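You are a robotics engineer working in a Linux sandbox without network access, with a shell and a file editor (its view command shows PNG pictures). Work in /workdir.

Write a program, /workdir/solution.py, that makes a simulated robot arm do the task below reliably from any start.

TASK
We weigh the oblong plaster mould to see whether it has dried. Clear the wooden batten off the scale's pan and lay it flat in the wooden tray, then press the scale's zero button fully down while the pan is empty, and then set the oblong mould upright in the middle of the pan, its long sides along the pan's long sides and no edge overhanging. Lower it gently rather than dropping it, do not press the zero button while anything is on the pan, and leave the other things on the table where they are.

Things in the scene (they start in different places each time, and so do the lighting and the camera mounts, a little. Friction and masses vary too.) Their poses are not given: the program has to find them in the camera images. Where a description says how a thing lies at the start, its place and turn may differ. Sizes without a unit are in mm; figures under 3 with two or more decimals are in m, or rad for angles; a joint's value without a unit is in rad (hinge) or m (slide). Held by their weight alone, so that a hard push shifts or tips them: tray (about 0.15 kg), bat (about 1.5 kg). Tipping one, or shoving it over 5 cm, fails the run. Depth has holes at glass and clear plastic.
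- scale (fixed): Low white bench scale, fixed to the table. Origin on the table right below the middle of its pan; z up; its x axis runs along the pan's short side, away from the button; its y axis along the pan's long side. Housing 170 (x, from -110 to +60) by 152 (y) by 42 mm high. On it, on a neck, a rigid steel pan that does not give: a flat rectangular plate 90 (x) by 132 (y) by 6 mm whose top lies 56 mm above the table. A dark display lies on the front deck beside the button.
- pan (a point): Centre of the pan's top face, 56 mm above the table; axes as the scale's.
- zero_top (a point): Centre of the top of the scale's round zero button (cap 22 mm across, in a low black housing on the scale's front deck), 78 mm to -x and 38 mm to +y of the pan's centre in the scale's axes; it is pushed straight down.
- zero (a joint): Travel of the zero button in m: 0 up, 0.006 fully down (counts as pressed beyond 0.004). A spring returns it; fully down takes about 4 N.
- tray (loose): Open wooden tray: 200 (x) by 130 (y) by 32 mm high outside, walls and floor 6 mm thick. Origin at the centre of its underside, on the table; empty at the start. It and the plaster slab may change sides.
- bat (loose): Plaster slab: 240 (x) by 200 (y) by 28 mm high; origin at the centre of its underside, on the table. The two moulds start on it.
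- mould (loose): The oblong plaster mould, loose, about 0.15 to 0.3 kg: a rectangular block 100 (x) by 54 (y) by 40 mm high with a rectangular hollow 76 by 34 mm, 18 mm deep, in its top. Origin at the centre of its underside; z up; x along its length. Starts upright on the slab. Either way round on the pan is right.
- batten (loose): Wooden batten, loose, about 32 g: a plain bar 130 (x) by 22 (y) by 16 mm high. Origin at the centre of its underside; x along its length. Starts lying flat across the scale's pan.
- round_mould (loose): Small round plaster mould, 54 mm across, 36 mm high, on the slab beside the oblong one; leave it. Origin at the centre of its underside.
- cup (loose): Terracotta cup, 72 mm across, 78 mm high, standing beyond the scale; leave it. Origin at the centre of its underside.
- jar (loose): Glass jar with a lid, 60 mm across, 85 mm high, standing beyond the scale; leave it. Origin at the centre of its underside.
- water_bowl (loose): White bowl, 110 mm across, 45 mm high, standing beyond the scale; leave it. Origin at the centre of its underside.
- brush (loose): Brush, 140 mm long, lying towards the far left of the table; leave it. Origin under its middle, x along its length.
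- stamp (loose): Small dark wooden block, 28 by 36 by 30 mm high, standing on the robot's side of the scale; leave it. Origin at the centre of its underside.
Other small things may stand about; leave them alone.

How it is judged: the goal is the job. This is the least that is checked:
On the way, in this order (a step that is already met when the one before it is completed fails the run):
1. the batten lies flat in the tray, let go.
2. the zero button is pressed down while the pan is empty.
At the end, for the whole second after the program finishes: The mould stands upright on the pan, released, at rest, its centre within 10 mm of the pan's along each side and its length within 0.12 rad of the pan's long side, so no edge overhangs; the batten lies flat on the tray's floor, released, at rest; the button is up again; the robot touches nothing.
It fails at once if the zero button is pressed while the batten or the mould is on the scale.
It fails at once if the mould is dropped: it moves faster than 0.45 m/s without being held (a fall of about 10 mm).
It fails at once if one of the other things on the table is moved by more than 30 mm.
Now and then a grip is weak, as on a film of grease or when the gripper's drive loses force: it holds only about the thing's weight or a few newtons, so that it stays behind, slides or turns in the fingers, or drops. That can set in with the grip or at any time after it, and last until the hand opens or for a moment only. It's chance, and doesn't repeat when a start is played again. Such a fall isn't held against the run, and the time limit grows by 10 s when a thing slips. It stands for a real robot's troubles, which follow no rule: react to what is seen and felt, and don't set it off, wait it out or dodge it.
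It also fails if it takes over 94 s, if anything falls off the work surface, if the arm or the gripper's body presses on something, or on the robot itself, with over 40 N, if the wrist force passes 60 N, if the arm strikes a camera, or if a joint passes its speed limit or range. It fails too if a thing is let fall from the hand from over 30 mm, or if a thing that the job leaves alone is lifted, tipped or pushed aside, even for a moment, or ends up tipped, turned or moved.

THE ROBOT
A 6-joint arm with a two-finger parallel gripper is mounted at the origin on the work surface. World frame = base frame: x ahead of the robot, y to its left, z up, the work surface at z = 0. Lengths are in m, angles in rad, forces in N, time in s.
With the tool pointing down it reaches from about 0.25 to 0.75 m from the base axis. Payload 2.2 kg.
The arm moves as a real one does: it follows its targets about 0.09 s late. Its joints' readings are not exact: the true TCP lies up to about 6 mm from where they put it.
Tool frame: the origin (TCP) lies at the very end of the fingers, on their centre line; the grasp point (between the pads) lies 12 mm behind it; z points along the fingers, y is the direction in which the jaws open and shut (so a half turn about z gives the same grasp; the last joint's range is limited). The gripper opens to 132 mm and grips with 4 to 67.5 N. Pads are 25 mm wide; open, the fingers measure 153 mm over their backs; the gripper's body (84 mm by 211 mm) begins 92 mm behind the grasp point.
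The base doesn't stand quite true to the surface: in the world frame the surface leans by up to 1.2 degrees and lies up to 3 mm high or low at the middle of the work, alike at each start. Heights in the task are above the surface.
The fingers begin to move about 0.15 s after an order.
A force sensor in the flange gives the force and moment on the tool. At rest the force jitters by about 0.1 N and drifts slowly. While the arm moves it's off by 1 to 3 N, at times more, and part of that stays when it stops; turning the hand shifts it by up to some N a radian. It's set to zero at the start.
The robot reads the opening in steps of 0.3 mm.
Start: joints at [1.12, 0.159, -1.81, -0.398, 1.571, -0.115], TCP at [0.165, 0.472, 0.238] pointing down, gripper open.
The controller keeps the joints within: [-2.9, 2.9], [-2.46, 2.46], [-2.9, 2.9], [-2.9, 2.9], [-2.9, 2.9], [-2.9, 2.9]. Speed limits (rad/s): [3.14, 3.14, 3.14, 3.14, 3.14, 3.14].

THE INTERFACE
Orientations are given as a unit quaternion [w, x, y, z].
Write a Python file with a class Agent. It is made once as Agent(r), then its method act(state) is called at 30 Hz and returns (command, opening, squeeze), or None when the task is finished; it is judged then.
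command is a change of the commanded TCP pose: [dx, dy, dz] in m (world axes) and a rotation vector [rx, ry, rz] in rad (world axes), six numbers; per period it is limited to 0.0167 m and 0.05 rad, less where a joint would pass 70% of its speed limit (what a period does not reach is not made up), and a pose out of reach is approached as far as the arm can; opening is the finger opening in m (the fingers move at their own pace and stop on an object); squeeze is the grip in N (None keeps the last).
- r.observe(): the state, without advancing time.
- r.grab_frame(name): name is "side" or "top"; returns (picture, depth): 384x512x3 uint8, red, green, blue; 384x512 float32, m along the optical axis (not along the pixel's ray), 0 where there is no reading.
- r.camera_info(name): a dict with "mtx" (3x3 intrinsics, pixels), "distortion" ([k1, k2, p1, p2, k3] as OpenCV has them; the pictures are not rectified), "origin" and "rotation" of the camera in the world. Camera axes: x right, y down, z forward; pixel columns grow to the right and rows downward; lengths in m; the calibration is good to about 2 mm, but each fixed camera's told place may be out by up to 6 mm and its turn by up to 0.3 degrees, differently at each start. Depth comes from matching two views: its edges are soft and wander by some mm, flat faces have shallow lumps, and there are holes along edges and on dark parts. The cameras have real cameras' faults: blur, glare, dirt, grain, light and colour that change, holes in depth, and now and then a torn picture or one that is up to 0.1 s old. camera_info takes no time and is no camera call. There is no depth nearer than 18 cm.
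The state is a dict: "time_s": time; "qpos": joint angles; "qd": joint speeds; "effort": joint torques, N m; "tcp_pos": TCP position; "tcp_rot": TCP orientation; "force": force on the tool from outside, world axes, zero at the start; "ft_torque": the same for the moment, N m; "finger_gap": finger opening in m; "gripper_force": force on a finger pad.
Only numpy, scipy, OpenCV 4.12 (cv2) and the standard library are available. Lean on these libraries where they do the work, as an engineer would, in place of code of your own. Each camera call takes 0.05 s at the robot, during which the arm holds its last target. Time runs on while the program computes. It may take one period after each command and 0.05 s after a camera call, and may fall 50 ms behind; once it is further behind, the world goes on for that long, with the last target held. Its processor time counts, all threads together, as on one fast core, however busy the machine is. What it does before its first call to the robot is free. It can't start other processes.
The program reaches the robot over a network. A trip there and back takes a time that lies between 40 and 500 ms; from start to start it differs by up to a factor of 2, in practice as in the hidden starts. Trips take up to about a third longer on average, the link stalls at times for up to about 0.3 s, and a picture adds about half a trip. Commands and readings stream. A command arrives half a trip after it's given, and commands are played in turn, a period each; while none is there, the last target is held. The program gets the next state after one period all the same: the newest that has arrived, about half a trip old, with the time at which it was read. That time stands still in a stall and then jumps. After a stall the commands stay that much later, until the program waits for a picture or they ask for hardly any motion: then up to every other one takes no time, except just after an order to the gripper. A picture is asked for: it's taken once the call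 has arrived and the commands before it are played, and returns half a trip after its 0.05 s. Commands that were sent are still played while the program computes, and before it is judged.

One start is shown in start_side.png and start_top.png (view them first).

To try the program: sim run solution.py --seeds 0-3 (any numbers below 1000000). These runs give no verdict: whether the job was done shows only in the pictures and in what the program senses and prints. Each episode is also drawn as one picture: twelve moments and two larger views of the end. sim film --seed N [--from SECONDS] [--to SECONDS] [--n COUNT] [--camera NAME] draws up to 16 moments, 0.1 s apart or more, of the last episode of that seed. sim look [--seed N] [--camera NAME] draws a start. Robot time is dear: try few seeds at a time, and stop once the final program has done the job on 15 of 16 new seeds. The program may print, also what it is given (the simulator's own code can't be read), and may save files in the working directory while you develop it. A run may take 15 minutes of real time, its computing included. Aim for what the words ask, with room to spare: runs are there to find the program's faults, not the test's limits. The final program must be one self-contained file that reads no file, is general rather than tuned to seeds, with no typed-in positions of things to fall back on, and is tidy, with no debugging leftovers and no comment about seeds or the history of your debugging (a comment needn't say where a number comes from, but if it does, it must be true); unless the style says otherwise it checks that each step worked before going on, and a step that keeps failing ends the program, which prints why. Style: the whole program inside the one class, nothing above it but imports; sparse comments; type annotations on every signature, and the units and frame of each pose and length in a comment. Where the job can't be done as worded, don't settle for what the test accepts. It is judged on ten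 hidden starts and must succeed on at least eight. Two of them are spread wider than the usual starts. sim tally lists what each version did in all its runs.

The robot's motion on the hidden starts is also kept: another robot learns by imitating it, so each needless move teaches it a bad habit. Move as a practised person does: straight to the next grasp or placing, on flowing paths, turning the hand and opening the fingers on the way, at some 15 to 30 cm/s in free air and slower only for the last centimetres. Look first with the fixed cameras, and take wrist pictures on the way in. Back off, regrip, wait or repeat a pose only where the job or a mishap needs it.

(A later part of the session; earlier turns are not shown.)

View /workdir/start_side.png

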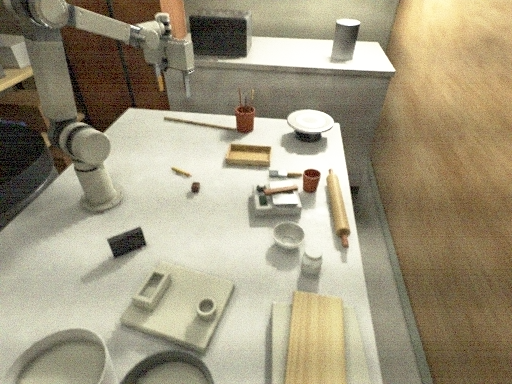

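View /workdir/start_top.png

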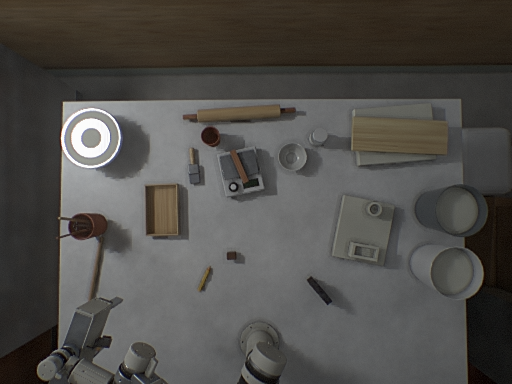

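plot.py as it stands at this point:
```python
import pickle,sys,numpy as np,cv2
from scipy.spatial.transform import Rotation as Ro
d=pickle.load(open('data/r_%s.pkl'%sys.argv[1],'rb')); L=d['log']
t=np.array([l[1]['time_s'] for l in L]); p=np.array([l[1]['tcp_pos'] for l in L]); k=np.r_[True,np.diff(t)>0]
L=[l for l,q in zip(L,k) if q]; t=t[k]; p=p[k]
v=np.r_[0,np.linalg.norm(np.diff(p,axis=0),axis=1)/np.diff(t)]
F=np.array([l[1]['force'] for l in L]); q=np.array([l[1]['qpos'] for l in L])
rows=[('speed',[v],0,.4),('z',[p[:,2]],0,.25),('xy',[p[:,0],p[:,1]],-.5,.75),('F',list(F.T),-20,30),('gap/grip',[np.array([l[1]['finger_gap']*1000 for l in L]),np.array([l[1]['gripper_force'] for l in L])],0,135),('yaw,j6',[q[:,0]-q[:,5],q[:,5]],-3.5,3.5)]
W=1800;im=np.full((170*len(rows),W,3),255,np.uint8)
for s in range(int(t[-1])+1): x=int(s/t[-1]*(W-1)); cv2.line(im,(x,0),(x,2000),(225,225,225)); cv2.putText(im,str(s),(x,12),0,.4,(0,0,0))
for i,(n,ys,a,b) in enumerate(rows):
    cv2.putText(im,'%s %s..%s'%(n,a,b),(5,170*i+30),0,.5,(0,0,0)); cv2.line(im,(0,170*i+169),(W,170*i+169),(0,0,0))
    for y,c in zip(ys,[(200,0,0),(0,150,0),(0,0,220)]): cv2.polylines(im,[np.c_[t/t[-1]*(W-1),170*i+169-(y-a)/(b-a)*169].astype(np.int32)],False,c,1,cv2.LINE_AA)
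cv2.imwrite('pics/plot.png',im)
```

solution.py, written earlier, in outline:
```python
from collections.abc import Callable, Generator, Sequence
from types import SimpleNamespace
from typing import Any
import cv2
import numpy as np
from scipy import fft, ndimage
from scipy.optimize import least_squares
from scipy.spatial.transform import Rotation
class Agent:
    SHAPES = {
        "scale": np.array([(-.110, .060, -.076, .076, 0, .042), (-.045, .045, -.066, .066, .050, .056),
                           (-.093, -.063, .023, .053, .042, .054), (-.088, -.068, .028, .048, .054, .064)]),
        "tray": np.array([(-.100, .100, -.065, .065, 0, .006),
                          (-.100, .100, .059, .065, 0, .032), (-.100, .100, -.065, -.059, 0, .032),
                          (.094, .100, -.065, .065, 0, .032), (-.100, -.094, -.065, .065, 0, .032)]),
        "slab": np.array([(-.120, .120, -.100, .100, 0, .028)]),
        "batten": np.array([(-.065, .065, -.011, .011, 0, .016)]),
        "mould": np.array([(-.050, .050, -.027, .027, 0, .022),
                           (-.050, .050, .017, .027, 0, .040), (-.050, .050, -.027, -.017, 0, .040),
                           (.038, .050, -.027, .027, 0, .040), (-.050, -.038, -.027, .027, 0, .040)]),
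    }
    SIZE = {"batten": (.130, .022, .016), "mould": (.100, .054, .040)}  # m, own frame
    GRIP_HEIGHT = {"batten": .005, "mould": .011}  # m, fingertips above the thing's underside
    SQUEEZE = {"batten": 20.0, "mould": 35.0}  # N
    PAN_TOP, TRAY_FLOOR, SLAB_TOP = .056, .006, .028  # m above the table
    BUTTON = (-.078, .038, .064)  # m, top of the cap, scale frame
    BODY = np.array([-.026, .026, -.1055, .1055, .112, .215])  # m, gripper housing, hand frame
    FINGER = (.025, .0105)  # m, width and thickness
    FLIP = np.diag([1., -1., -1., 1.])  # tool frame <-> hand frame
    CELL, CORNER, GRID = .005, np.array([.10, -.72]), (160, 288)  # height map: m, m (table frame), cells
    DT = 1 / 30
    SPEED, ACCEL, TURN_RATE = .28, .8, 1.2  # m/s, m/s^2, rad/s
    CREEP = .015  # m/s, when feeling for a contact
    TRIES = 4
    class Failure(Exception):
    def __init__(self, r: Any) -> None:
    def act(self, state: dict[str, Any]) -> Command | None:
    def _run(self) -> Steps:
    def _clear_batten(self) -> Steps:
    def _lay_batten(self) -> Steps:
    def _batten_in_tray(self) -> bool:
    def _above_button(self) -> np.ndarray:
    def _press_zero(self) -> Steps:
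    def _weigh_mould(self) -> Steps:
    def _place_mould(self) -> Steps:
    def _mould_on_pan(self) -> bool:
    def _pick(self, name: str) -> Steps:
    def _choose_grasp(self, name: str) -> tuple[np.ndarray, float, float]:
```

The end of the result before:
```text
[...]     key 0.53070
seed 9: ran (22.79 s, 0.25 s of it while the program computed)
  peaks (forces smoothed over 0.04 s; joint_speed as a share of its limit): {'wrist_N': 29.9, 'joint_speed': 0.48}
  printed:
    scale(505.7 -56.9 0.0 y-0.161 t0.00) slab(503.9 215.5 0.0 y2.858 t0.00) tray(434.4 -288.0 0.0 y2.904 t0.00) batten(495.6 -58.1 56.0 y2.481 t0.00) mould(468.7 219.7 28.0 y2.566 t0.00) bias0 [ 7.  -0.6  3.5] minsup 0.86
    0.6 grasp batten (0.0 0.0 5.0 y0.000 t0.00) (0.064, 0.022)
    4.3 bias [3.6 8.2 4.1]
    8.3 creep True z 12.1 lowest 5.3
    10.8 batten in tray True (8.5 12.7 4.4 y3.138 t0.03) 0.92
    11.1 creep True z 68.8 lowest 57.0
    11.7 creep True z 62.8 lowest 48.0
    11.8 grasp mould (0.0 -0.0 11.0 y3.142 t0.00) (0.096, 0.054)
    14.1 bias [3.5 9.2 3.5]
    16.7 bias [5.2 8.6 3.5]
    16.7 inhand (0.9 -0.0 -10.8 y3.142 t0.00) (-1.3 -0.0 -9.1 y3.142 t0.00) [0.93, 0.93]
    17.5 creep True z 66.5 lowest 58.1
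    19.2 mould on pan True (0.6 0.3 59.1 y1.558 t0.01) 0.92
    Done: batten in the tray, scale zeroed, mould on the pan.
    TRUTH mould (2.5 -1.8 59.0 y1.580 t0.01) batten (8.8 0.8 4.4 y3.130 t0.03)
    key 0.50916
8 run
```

```bash
cd /workdir; cat > off.py <<'E'
import pickle,numpy as np,cv2,glob,importlib,sys
from types import SimpleNamespace as NS
import solution
def P(T): return '(%.1f %.1f %.1f y%.3f t%.2f)'%(*(T[:3,3]*1000),np.arctan2(T[1,0],T[0,0]),np.arccos(min(1,T[2,2])))
class R:
    def __init__(s,d): s.d=d; s.k=0
    def camera_info(s,n): return s.d['info'][n]
    def grab_frame(s,n):
        f=s.d['frames'][s.k]; assert f[0]==n; s.k+=1; s.st=f[3]; return f[1],f[2]
    def observe(s): return s.st
def load(key):
    d=pickle.load(open('data/r_%s.pkl'%key,'rb')); a=solution.Agent(R(d)); a.state=d['log'][0][1]; a._survey(); return a,d
def look(a,d,i):
    n,k,th,b,st=d['looks'][i]; a.robot.k=k; return a._look(*n)
KEYS=[f[7:-4] for f in sorted(glob.glob('data/r_*'))]
E
cat > t6.py <<'E'
from off import *
rows=[]
for key in ['0.49984','0.50916','0.49548']:
    a,d=load(key); T=a.things['tray']
    r=[]
    for i in (0,2,-1):
        v=look(a,d,i)[:1]; S,su=a._fit('tray',v,T,(0,1,5)); S2,su2=a._fit('tray',v,S,(0,1,5)); print(key,i,P(T),P(S),P(S2),su,su2)
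        c=v[0].camera; X=(np.linalg.inv(c.pose)@T)[:3,3]; u=(c.mtx@X/X[2])[:2].astype(int)
        r.append(cv2.resize(d['frames'][d['looks'][i][1]][1][u[1]-45:u[1]+45,u[0]-45:u[0]+45,::-1],None,fx=4,fy=4,interpolation=cv2.INTER_CUBIC))
    rows.append(np.hstack(r))
cv2.imwrite('pics/t.png',np.vstack(rows))
E
python3 t6.py; python3 plot.py 0.49548
```

View /workdir/pics/t.png

View /workdir/pics/plot.png

```text
0.49984 0 (530.6 393.4 0.0 y-0.029 t0.00) (530.6 393.4 0.0 y-0.029 t0.00) (530.6 393.4 0.0 y-0.029 t0.00) 0.9309843271494712 0.9309843549954504
0.49984 2 (530.6 393.4 0.0 y-0.029 t0.00) (530.2 410.2 0.0 y-0.037 t0.00) (530.2 410.2 0.0 y-0.040 t0.00) 0.9129315941437839 0.9113698700684627
0.49984 -1 (530.6 393.4 0.0 y-0.029 t0.00) (530.3 409.1 0.0 y-0.034 t0.00) (530.3 409.1 0.0 y-0.034 t0.00) 0.9477263733548237 0.9479687354398575
0.50916 0 (434.4 -288.0 0.0 y2.904 t0.00) (434.4 -288.0 0.0 y2.904 t0.00) (434.4 -288.0 0.0 y2.904 t0.00) 0.9253434015611318 0.9253434015611318
0.50916 2 (434.4 -288.0 0.0 y2.904 t0.00) (430.9 -299.1 -0.0 y2.902 t0.00) (430.9 -299.1 0.0 y2.902 t0.00) 0.9151454723003135 0.9151862522166976
0.50916 -1 (434.4 -288.0 0.0 y2.904 t0.00) (431.4 -298.3 0.0 y2.892 t0.00) (431.4 -298.3 0.0 y2.892 t0.00) 0.9433604276198974 0.9433853832099494
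0.49548 0 (470.1 447.3 0.0 y3.037 t0.00) (470.1 447.3 0.0 y3.037 t0.00) (470.1 447.3 0.0 y3.037 t0.00) 0.9496255711360868 0.9496261372008441
0.49548 2 (470.1 447.3 0.0 y3.037 t0.00) (469.6 460.8 0.0 y3.050 t0.00) (469.6 460.8 0.0 y3.050 t0.00) 0.9246024921047232 0.9248318035434624
0.49548 -1 (470.1 447.3 0.0 y3.037 t0.00) (470.0 460.4 0.0 y3.047 t0.00) (470.1 460.4 0.0 y3.046 t0.00) 0.9474864233821072 0.9480790928589719
```

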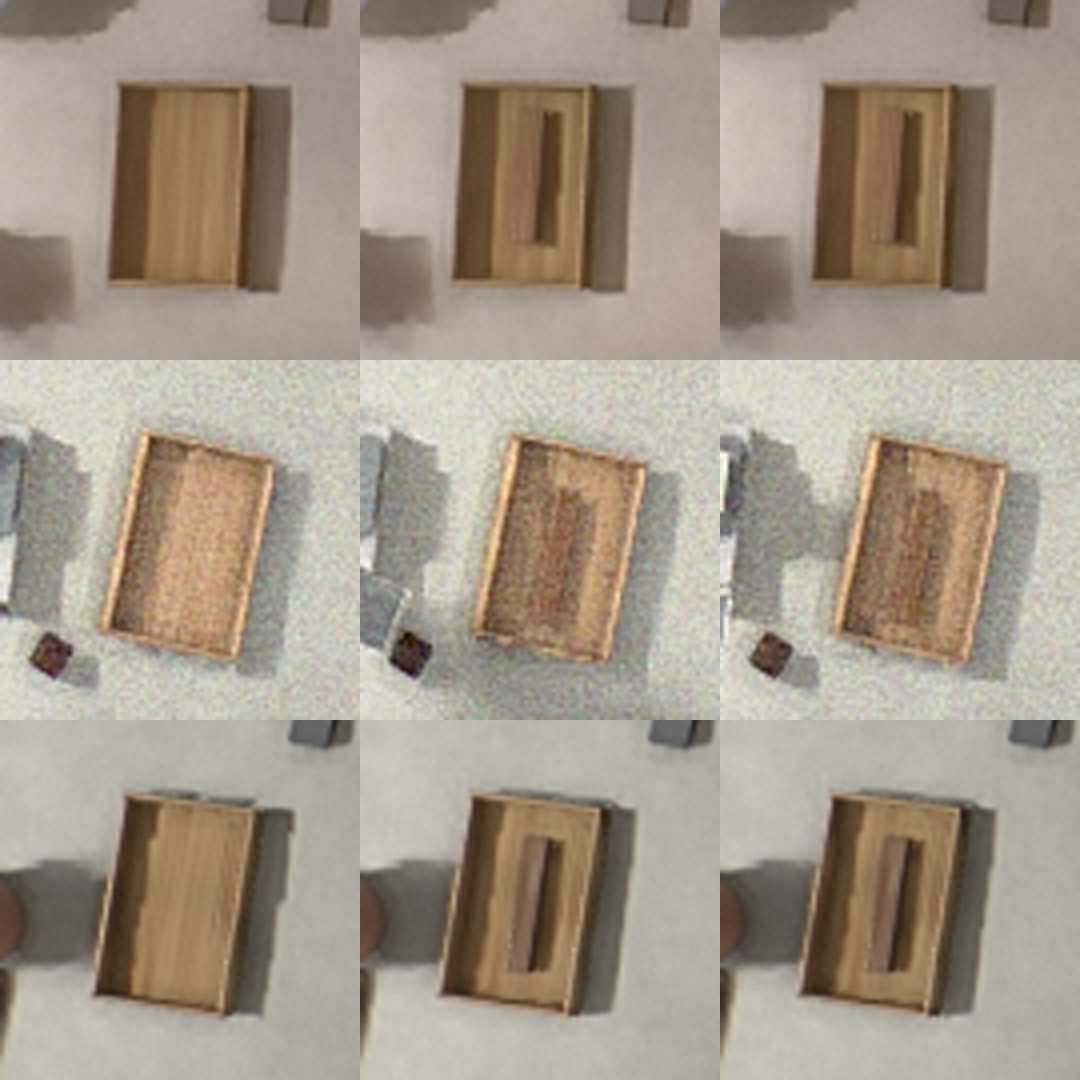

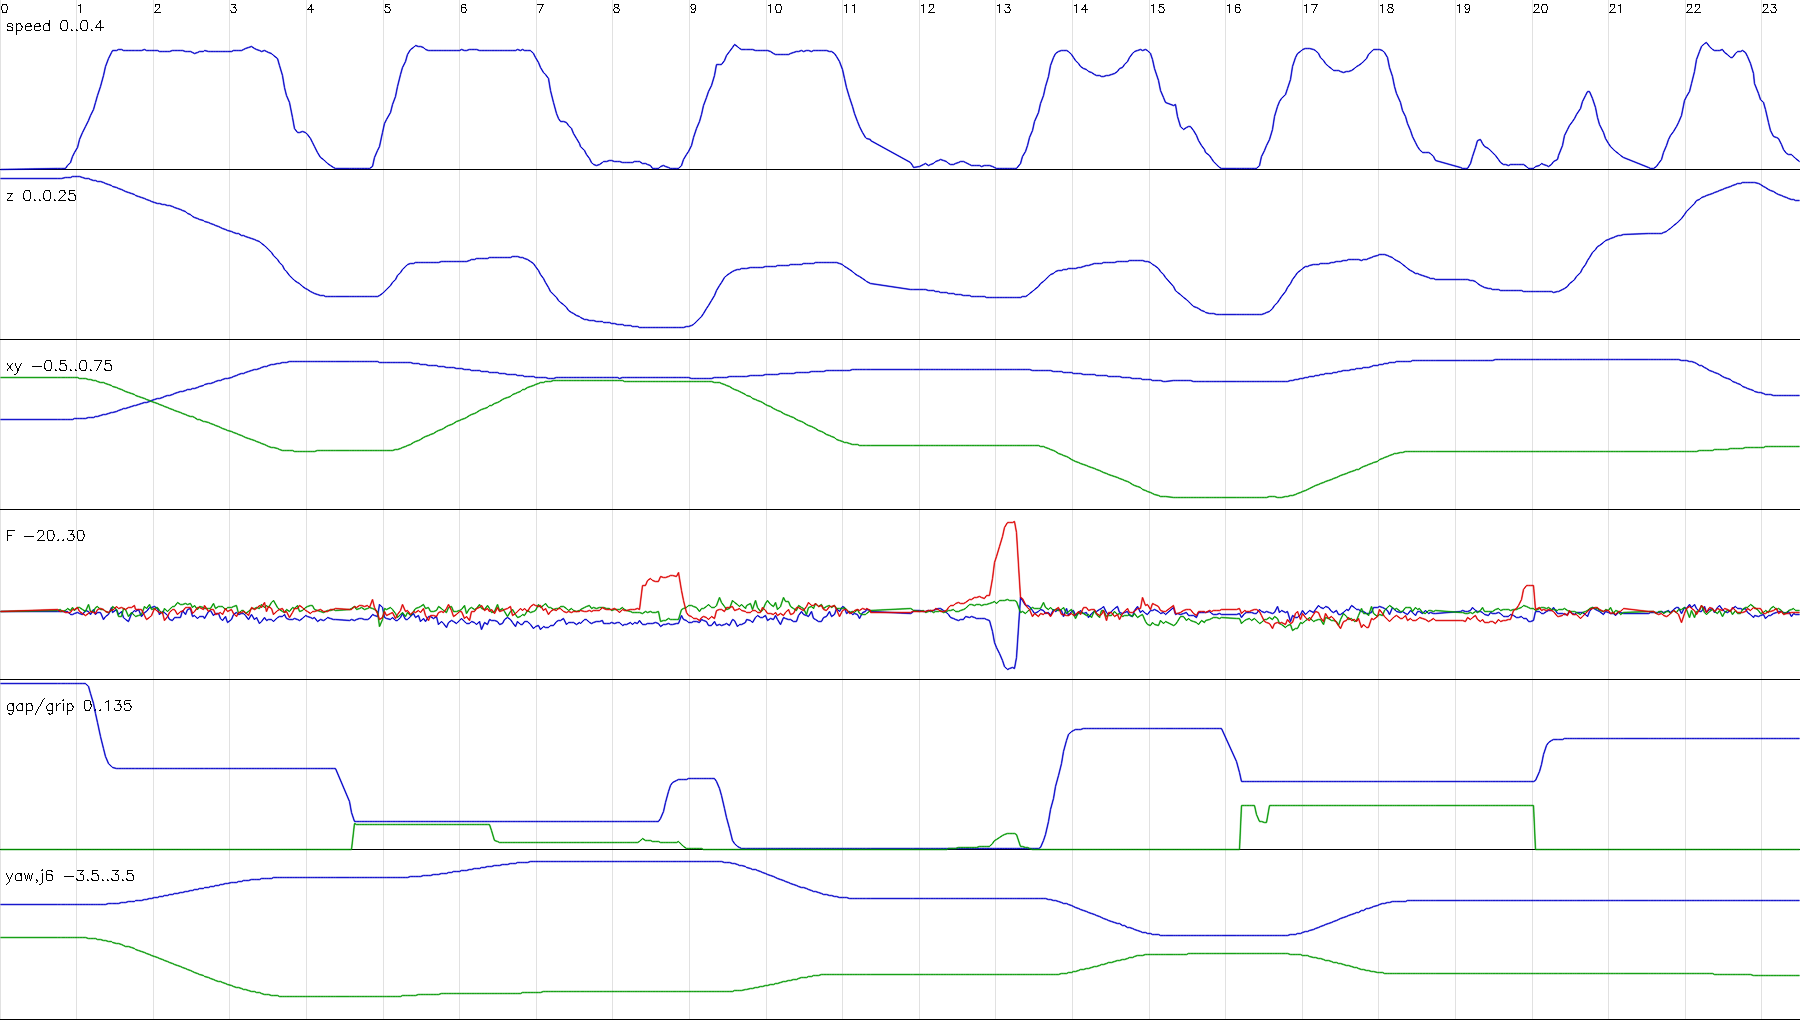

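```bash
cd /workdir; cat > t7.py <<'E'
import pickle,sys,numpy as np
d=pickle.load(open('data/r_%s.pkl'%sys.argv[1],'rb')); W=np.linalg.inv(d['table'])
for tag,st,c,T,b in d['log']:
    if float(sys.argv[2])<st['time_s']<float(sys.argv[3]):
        p=(W@np.r_[st['tcp_pos'],1])[:3]
        print('%.2f'%st['time_s'],tag,*((p+b)*1000).round(1),'| cmd',*((T[:3,3]+b)*1000).round(1),'| F',*st['force'].round(1),'| %.1f %.1f op %.0f'%(st['finger_gap']*1000,st['gripper_force'],c[1]*1000))
E
python3 t7.py 0.50916 7.3 9.0; echo; python3 t7.py 0.49548 18.6 20.4
```

```text
7.32  431.3 -283.4 56.0 | cmd 427.2 -286.2 30.2 | F -3.0 -3.6 -1.4 | 21.9 20.0 op 0
7.35  431.1 -283.7 50.6 | cmd 427.2 -286.2 27.9 | F -2.9 -3.2 -0.7 | 21.9 20.0 op 0
7.38  430.8 -283.6 45.9 | cmd 427.2 -286.2 25.9 | F -3.1 -3.4 -1.3 | 21.9 20.0 op 0
7.42  430.6 -283.4 41.8 | cmd 427.2 -286.2 24.2 | F -3.3 -1.9 -1.5 | 21.9 20.0 op 0
7.45  430.5 -283.4 38.3 | cmd 427.2 -286.2 22.7 | F -3.3 -1.7 -0.4 | 21.9 20.0 op 0
7.48  430.5 -283.4 35.4 | cmd 427.2 -286.2 21.4 | F -3.9 -2.7 -1.5 | 21.9 20.0 op 0
7.52  430.5 -283.5 32.8 | cmd 427.2 -286.2 20.2 | F -3.3 -2.5 -1.1 | 21.9 20.0 op 0
7.55  430.5 -283.7 30.4 | cmd 427.2 -286.2 19.2 | F -3.2 -1.1 -0.7 | 21.9 20.0 op 0
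7.58  430.2 -284.0 28.3 | cmd 427.2 -286.2 18.5 | F -3.2 -2.3 -0.5 | 21.9 20.0 op 0
7.62  429.9 -284.3 26.3 | cmd 427.2 -286.2 18.3 | F -3.6 -2.0 -0.7 | 21.9 20.0 op 0
7.65 creep 429.5 -284.5 24.5 | cmd 427.2 -286.2 18.3 | F -3.2 -2.4 -0.9 | 21.9 20.0 op 0
7.68 creep 429.2 -284.8 22.9 | cmd 427.2 -286.2 18.3 | F -3.4 -1.8 -0.6 | 21.9 20.0 op 0
7.72 creep 428.8 -285.0 21.5 | cmd 427.2 -286.2 17.8 | F -2.6 -1.6 -0.4 | 21.9 20.0 op 0
7.75 creep 428.5 -285.2 20.4 | cmd 427.2 -286.2 17.3 | F -3.0 -1.7 -0.6 | 21.9 20.0 op 0
7.78 creep 428.2 -285.3 19.6 | cmd 427.2 -286.2 16.8 | F -3.3 -1.9 -0.9 | 21.9 20.0 op 0
7.82 creep 427.9 -285.5 19.1 | cmd 427.2 -286.2 16.3 | F -3.4 -1.5 -1.3 | 21.9 20.0 op 0
7.85 creep 427.8 -285.7 18.9 | cmd 427.2 -286.2 15.8 | F -2.9 -1.8 -1.1 | 21.9 20.0 op 0
7.88 creep 427.8 -285.9 18.8 | cmd 427.2 -286.2 15.3 | F -3.5 -2.2 -0.9 | 21.9 20.0 op 0
7.92 creep 427.9 -286.1 18.5 | cmd 427.2 -286.2 14.8 | F -3.5 -2.1 -1.1 | 21.9 20.0 op 0
7.95 creep 427.8 -286.2 18.1 | cmd 427.2 -286.2 14.3 | F -2.7 -2.0 -0.8 | 21.9 20.0 op 0
7.98 creep 427.7 -286.3 17.6 | cmd 427.2 -286.2 13.8 | F -3.0 -2.0 -1.1 | 21.9 20.0 op 0
8.02 creep 427.6 -286.3 17.0 | cmd 427.2 -286.2 13.3 | F -3.1 -2.4 -1.5 | 21.9 20.0 op 0
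8.05 creep 427.5 -286.3 16.4 | cmd 427.2 -286.2 12.8 | F -2.6 -2.6 -1.5 | 21.9 20.0 op 0
8.08 creep 427.4 -286.3 15.8 | cmd 427.2 -286.2 12.3 | F -2.7 -2.5 -1.2 | 21.9 20.0 op 0
8.12 creep 427.4 -286.3 15.2 | cmd 427.2 -286.2 11.8 | F -3.4 -2.7 -1.1 | 21.9 20.0 op 0
8.15 creep 427.3 -286.3 14.6 | cmd 427.2 -286.2 11.3 | F -3.5 -1.9 -0.9 | 21.9 20.0 op 0
8.18 creep 427.3 -286.2 14.0 | cmd 427.2 -286.2 10.8 | F -3.5 -2.1 -0.6 | 21.9 20.0 op 0
8.22 creep 427.3 -286.2 13.5 | cmd 427.2 -286.2 10.3 | F -3.6 -1.9 -0.9 | 21.9 20.0 op 0
8.25 creep 427.3 -286.2 13.0 | cmd 427.2 -286.2 9.8 | F -3.4 -2.2 -0.3 | 21.9 20.0 op 0
8.28 creep 427.3 -286.3 12.5 | cmd 427.2 -286.2 9.3 | F -4.1 -1.8 1.5 | 21.9 20.0 op 0
8.32 creep 427.6 -286.5 12.3 | cmd 427.2 -286.2 8.8 | F -5.2 -1.8 3.7 | 21.9 20.0 op 0
8.35  427.8 -286.8 12.1 | cmd 427.2 -286.2 12.1 | F -5.9 -2.4 4.5 | 21.9 20.0 op 56
8.38  428.0 -286.9 11.9 | cmd 427.2 -286.2 12.1 | F -7.0 -0.1 10.5 | 21.9 20.0 op 56
8.42  428.4 -287.3 11.9 | cmd 427.2 -286.2 12.1 | F -7.2 0.1 13.2 | 21.9 20.0 op 56
8.45  428.7 -287.6 11.9 | cmd 427.2 -286.2 12.1 | F -7.3 0.0 15.2 | 21.9 20.0 op 56
8.48  428.8 -287.6 11.9 | cmd 427.2 -286.2 12.1 | F -6.4 -1.1 13.6 | 21.9 20.0 op 56
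8.52  428.8 -287.6 11.9 | cmd 427.2 -286.2 12.1 | F -6.6 -0.7 13.5 | 21.9 20.0 op 56
8.55  428.8 -287.6 11.9 | cmd 427.2 -286.2 12.1 | F -6.5 -1.1 13.6 | 21.9 20.0 op 56
8.58  428.7 -287.6 11.8 | cmd 427.2 -286.2 12.1 | F -3.2 -3.6 2.2 | 22.2 0.0 op 56
8.62  428.0 -286.9 11.1 | cmd 427.2 -286.2 12.1 | F -4.2 -1.3 -1.4 | 26.6 0.0 op 56
8.65  427.8 -286.5 10.8 | cmd 427.2 -286.2 12.9 | F -3.0 5.2 6.8 | 33.3 5.5 op 56
8.68  427.6 -286.6 10.9 | cmd 427.2 -286.2 13.9 | F -4.1 -1.4 4.5 | 41.5 2.9 op 56
8.72  427.7 -286.5 10.9 | cmd 427.2 -286.2 15.6 | F -2.3 0.8 5.7 | 48.8 3.0 op 56
8.75  427.6 -286.5 10.9 | cmd 427.2 -286.2 17.5 | F -3.1 -0.6 7.1 | 52.4 3.7 op 56
8.78  427.6 -286.5 10.9 | cmd 427.2 -286.2 19.7 | F -1.7 0.1 6.7 | 54.2 3.6 op 56
8.82  427.4 -286.3 10.9 | cmd 427.2 -286.2 22.2 | F -2.0 -1.9 2.3 | 55.0 1.4 op 56
8.85  426.9 -285.9 11.0 | cmd 427.2 -286.2 25.0 | F -2.4 -2.3 -0.8 | 55.5 0.1 op 56
8.88  426.2 -285.3 11.5 | cmd 427.2 -286.2 28.3 | F -1.8 -0.9 -2.1 | 55.7 0.0 op 56
8.92  425.7 -284.9 12.7 | cmd 427.2 -286.2 32.0 | F -2.5 -2.0 -1.8 | 55.7 0.0 op 56
8.95  425.4 -284.6 14.6 | cmd 427.2 -286.2 36.2 | F -3.4 -1.7 -2.6 | 56.0 0.0 op 56
8.98  425.2 -284.4 17.0 | cmd 427.2 -286.2 41.1 | F -2.1 -2.2 -2.9 | 56.0 0.0 op 56

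18.61  599.0 -71.4 92.5 | cmd 596.8 -70.1 87.3 | F 0.4 -0.7 -2.3 | 53.9 35.0 op 0
18.64  598.7 -71.3 91.2 | cmd 596.8 -70.1 87.3 | F -0.6 0.3 -2.9 | 53.9 35.0 op 0
18.68  598.3 -71.1 90.0 | cmd 596.8 -70.1 87.3 | F -0.3 0.4 -2.7 | 53.9 35.0 op 0
18.71  597.9 -71.0 89.1 | cmd 596.8 -70.1 87.3 | F -0.6 0.1 -2.0 | 53.9 35.0 op 0
18.74  589.8 -69.2 87.1 | cmd 589.3 -68.5 85.4 | F -0.6 0.2 -2.7 | 53.9 35.0 op 0
19.06  589.3 -68.5 86.4 | cmd 589.9 -68.7 84.3 | F -0.1 -0.3 -2.8 | 53.9 35.0 op 0
19.09  589.3 -68.5 86.4 | cmd 590.7 -68.9 82.9 | F 0.4 -0.2 -2.7 | 53.9 35.0 op 0
19.12  589.2 -68.5 86.3 | cmd 591.5 -69.1 81.5 | F 0.1 -0.7 -2.9 | 53.9 35.0 op 0
19.16  589.3 -68.4 86.3 | cmd 592.4 -69.4 80.0 | F 0.0 -0.6 -1.9 | 53.9 35.0 op 0
19.19  589.5 -68.5 85.9 | cmd 593.2 -69.6 78.6 | F 0.3 -0.3 -2.5 | 53.9 35.0 op 0
19.22  589.6 -68.5 85.2 | cmd 594.0 -69.8 77.2 | F 1.2 -0.6 -1.7 | 53.9 35.0 op 0
19.26  589.5 -68.5 83.1 | cmd 594.7 -70.0 75.9 | F 0.3 -0.2 -1.1 | 53.9 35.0 op 0
19.29  589.3 -68.5 80.9 | cmd 595.4 -70.2 74.8 | F 0.0 -0.2 -2.5 | 53.9 35.0 op 0
19.32  589.3 -68.5 78.6 | cmd 595.9 -70.4 73.8 | F -0.0 0.3 -2.9 | 53.9 35.0 op 0
19.36  589.7 -68.7 76.6 | cmd 596.4 -70.5 73.0 | F -0.4 1.1 -2.3 | 53.9 35.0 op 0
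19.38  590.3 -68.8 75.4 | cmd 596.7 -70.6 72.4 | F -1.0 -0.0 -3.3 | 53.9 35.0 op 0
19.43 creep 591.7 -69.2 74.0 | cmd 596.7 -70.6 71.9 | F -1.2 -0.1 -3.4 | 53.9 35.0 op 0
19.46 creep 592.9 -69.5 73.2 | cmd 596.7 -70.6 71.4 | F -0.4 -0.0 -3.1 | 53.9 35.0 op 0
19.48 creep 593.8 -69.6 72.7 | cmd 596.7 -70.6 70.9 | F -0.5 0.1 -3.0 | 53.9 35.0 op 0
19.52 creep 594.9 -69.9 72.0 | cmd 596.7 -70.6 70.4 | F -0.7 0.7 -3.7 | 53.9 35.0 op 0
19.56 creep 595.5 -70.1 71.6 | cmd 596.7 -70.6 69.9 | F -0.5 0.8 -2.5 | 53.9 35.0 op 0
19.59 creep 595.9 -70.1 71.2 | cmd 596.7 -70.6 69.4 | F -0.7 0.4 -2.8 | 53.9 35.0 op 0
19.62 creep 596.1 -70.2 70.9 | cmd 596.7 -70.6 68.9 | F -1.4 0.6 -2.8 | 53.9 35.0 op 0
19.66 creep 596.3 -70.2 70.6 | cmd 596.7 -70.6 68.4 | F -1.6 0.7 -2.8 | 53.9 35.0 op 0
19.69 creep 596.5 -70.3 70.4 | cmd 596.7 -70.6 67.9 | F -1.4 0.7 -2.4 | 53.9 35.0 op 0
19.72 creep 596.7 -70.3 70.2 | cmd 596.7 -70.6 67.4 | F -1.0 0.4 -2.3 | 53.9 35.0 op 0
19.76 creep 597.1 -70.4 70.1 | cmd 596.7 -70.6 66.9 | F -1.2 0.5 0.3 | 53.9 35.0 op 0
19.79 creep 597.4 -70.5 70.0 | cmd 596.7 -70.6 66.4 | F -1.7 0.5 0.7 | 53.9 35.0 op 0
19.82  597.7 -70.6 70.0 | cmd 596.7 -70.6 70.0 | F -1.7 1.0 1.8 | 53.9 35.0 op 88
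19.86  598.1 -70.7 69.9 | cmd 596.7 -70.6 70.0 | F -1.5 1.2 3.5 | 53.9 35.0 op 88
19.89  598.5 -70.8 69.8 | cmd 596.7 -70.6 70.0 | F -2.0 1.7 6.4 | 53.9 35.0 op 88
19.93  598.7 -70.8 69.7 | cmd 596.7 -70.6 70.0 | F -2.2 1.3 7.5 | 53.9 35.0 op 88
19.96  598.7 -70.8 69.7 | cmd 596.7 -70.6 70.0 | F -2.9 1.1 7.5 | 53.9 35.0 op 88
19.98  598.7 -70.9 69.7 | cmd 596.7 -70.6 70.0 | F -2.9 0.8 7.6 | 53.9 35.0 op 88
20.02  598.7 -70.8 69.7 | cmd 596.7 -70.6 70.0 | F -2.6 1.0 7.8 | 53.9 35.0 op 88
20.05  598.6 -70.8 69.6 | cmd 596.7 -70.6 70.0 | F -0.0 0.3 0.5 | 55.0 0.0 op 88
20.09  598.3 -70.6 69.4 | cmd 596.7 -70.6 70.0 | F -0.1 1.0 1.2 | 61.7 0.0 op 88
20.12  598.1 -70.6 69.2 | cmd 596.8 -70.6 70.4 | F -0.6 1.1 0.3 | 67.3 0.0 op 88
20.15  597.8 -70.5 69.0 | cmd 596.8 -70.6 71.7 | F -0.6 1.2 0.7 | 75.6 0.0 op 88
20.19  597.5 -70.5 68.8 | cmd 596.8 -70.6 73.4 | F -0.1 0.7 0.3 | 82.8 0.0 op 88
20.22  597.3 -70.4 68.7 | cmd 596.8 -70.6 75.3 | F 0.1 1.1 0.6 | 84.9 0.0 op 88
20.26  597.0 -70.4 68.5 | cmd 596.9 -70.6 77.5 | F 0.4 0.6 0.3 | 86.7 0.0 op 88
20.28  596.6 -70.3 68.3 | cmd 596.9 -70.6 80.0 | F 1.1 0.5 0.1 | 87.2 0.0 op 88
20.32  595.7 -70.1 68.4 | cmd 597.0 -70.6 82.8 | F -0.5 0.3 -1.4 | 87.7 0.0 op 88
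20.35  595.4 -70.0 69.1 | cmd 597.0 -70.6 86.1 | F -0.5 0.5 -1.5 | 87.7 0.0 op 88
20.39  595.4 -70.0 71.4 | cmd 597.1 -70.6 89.8 | F -0.5 0.5 -1.2 | 87.7 0.0 op 88
```

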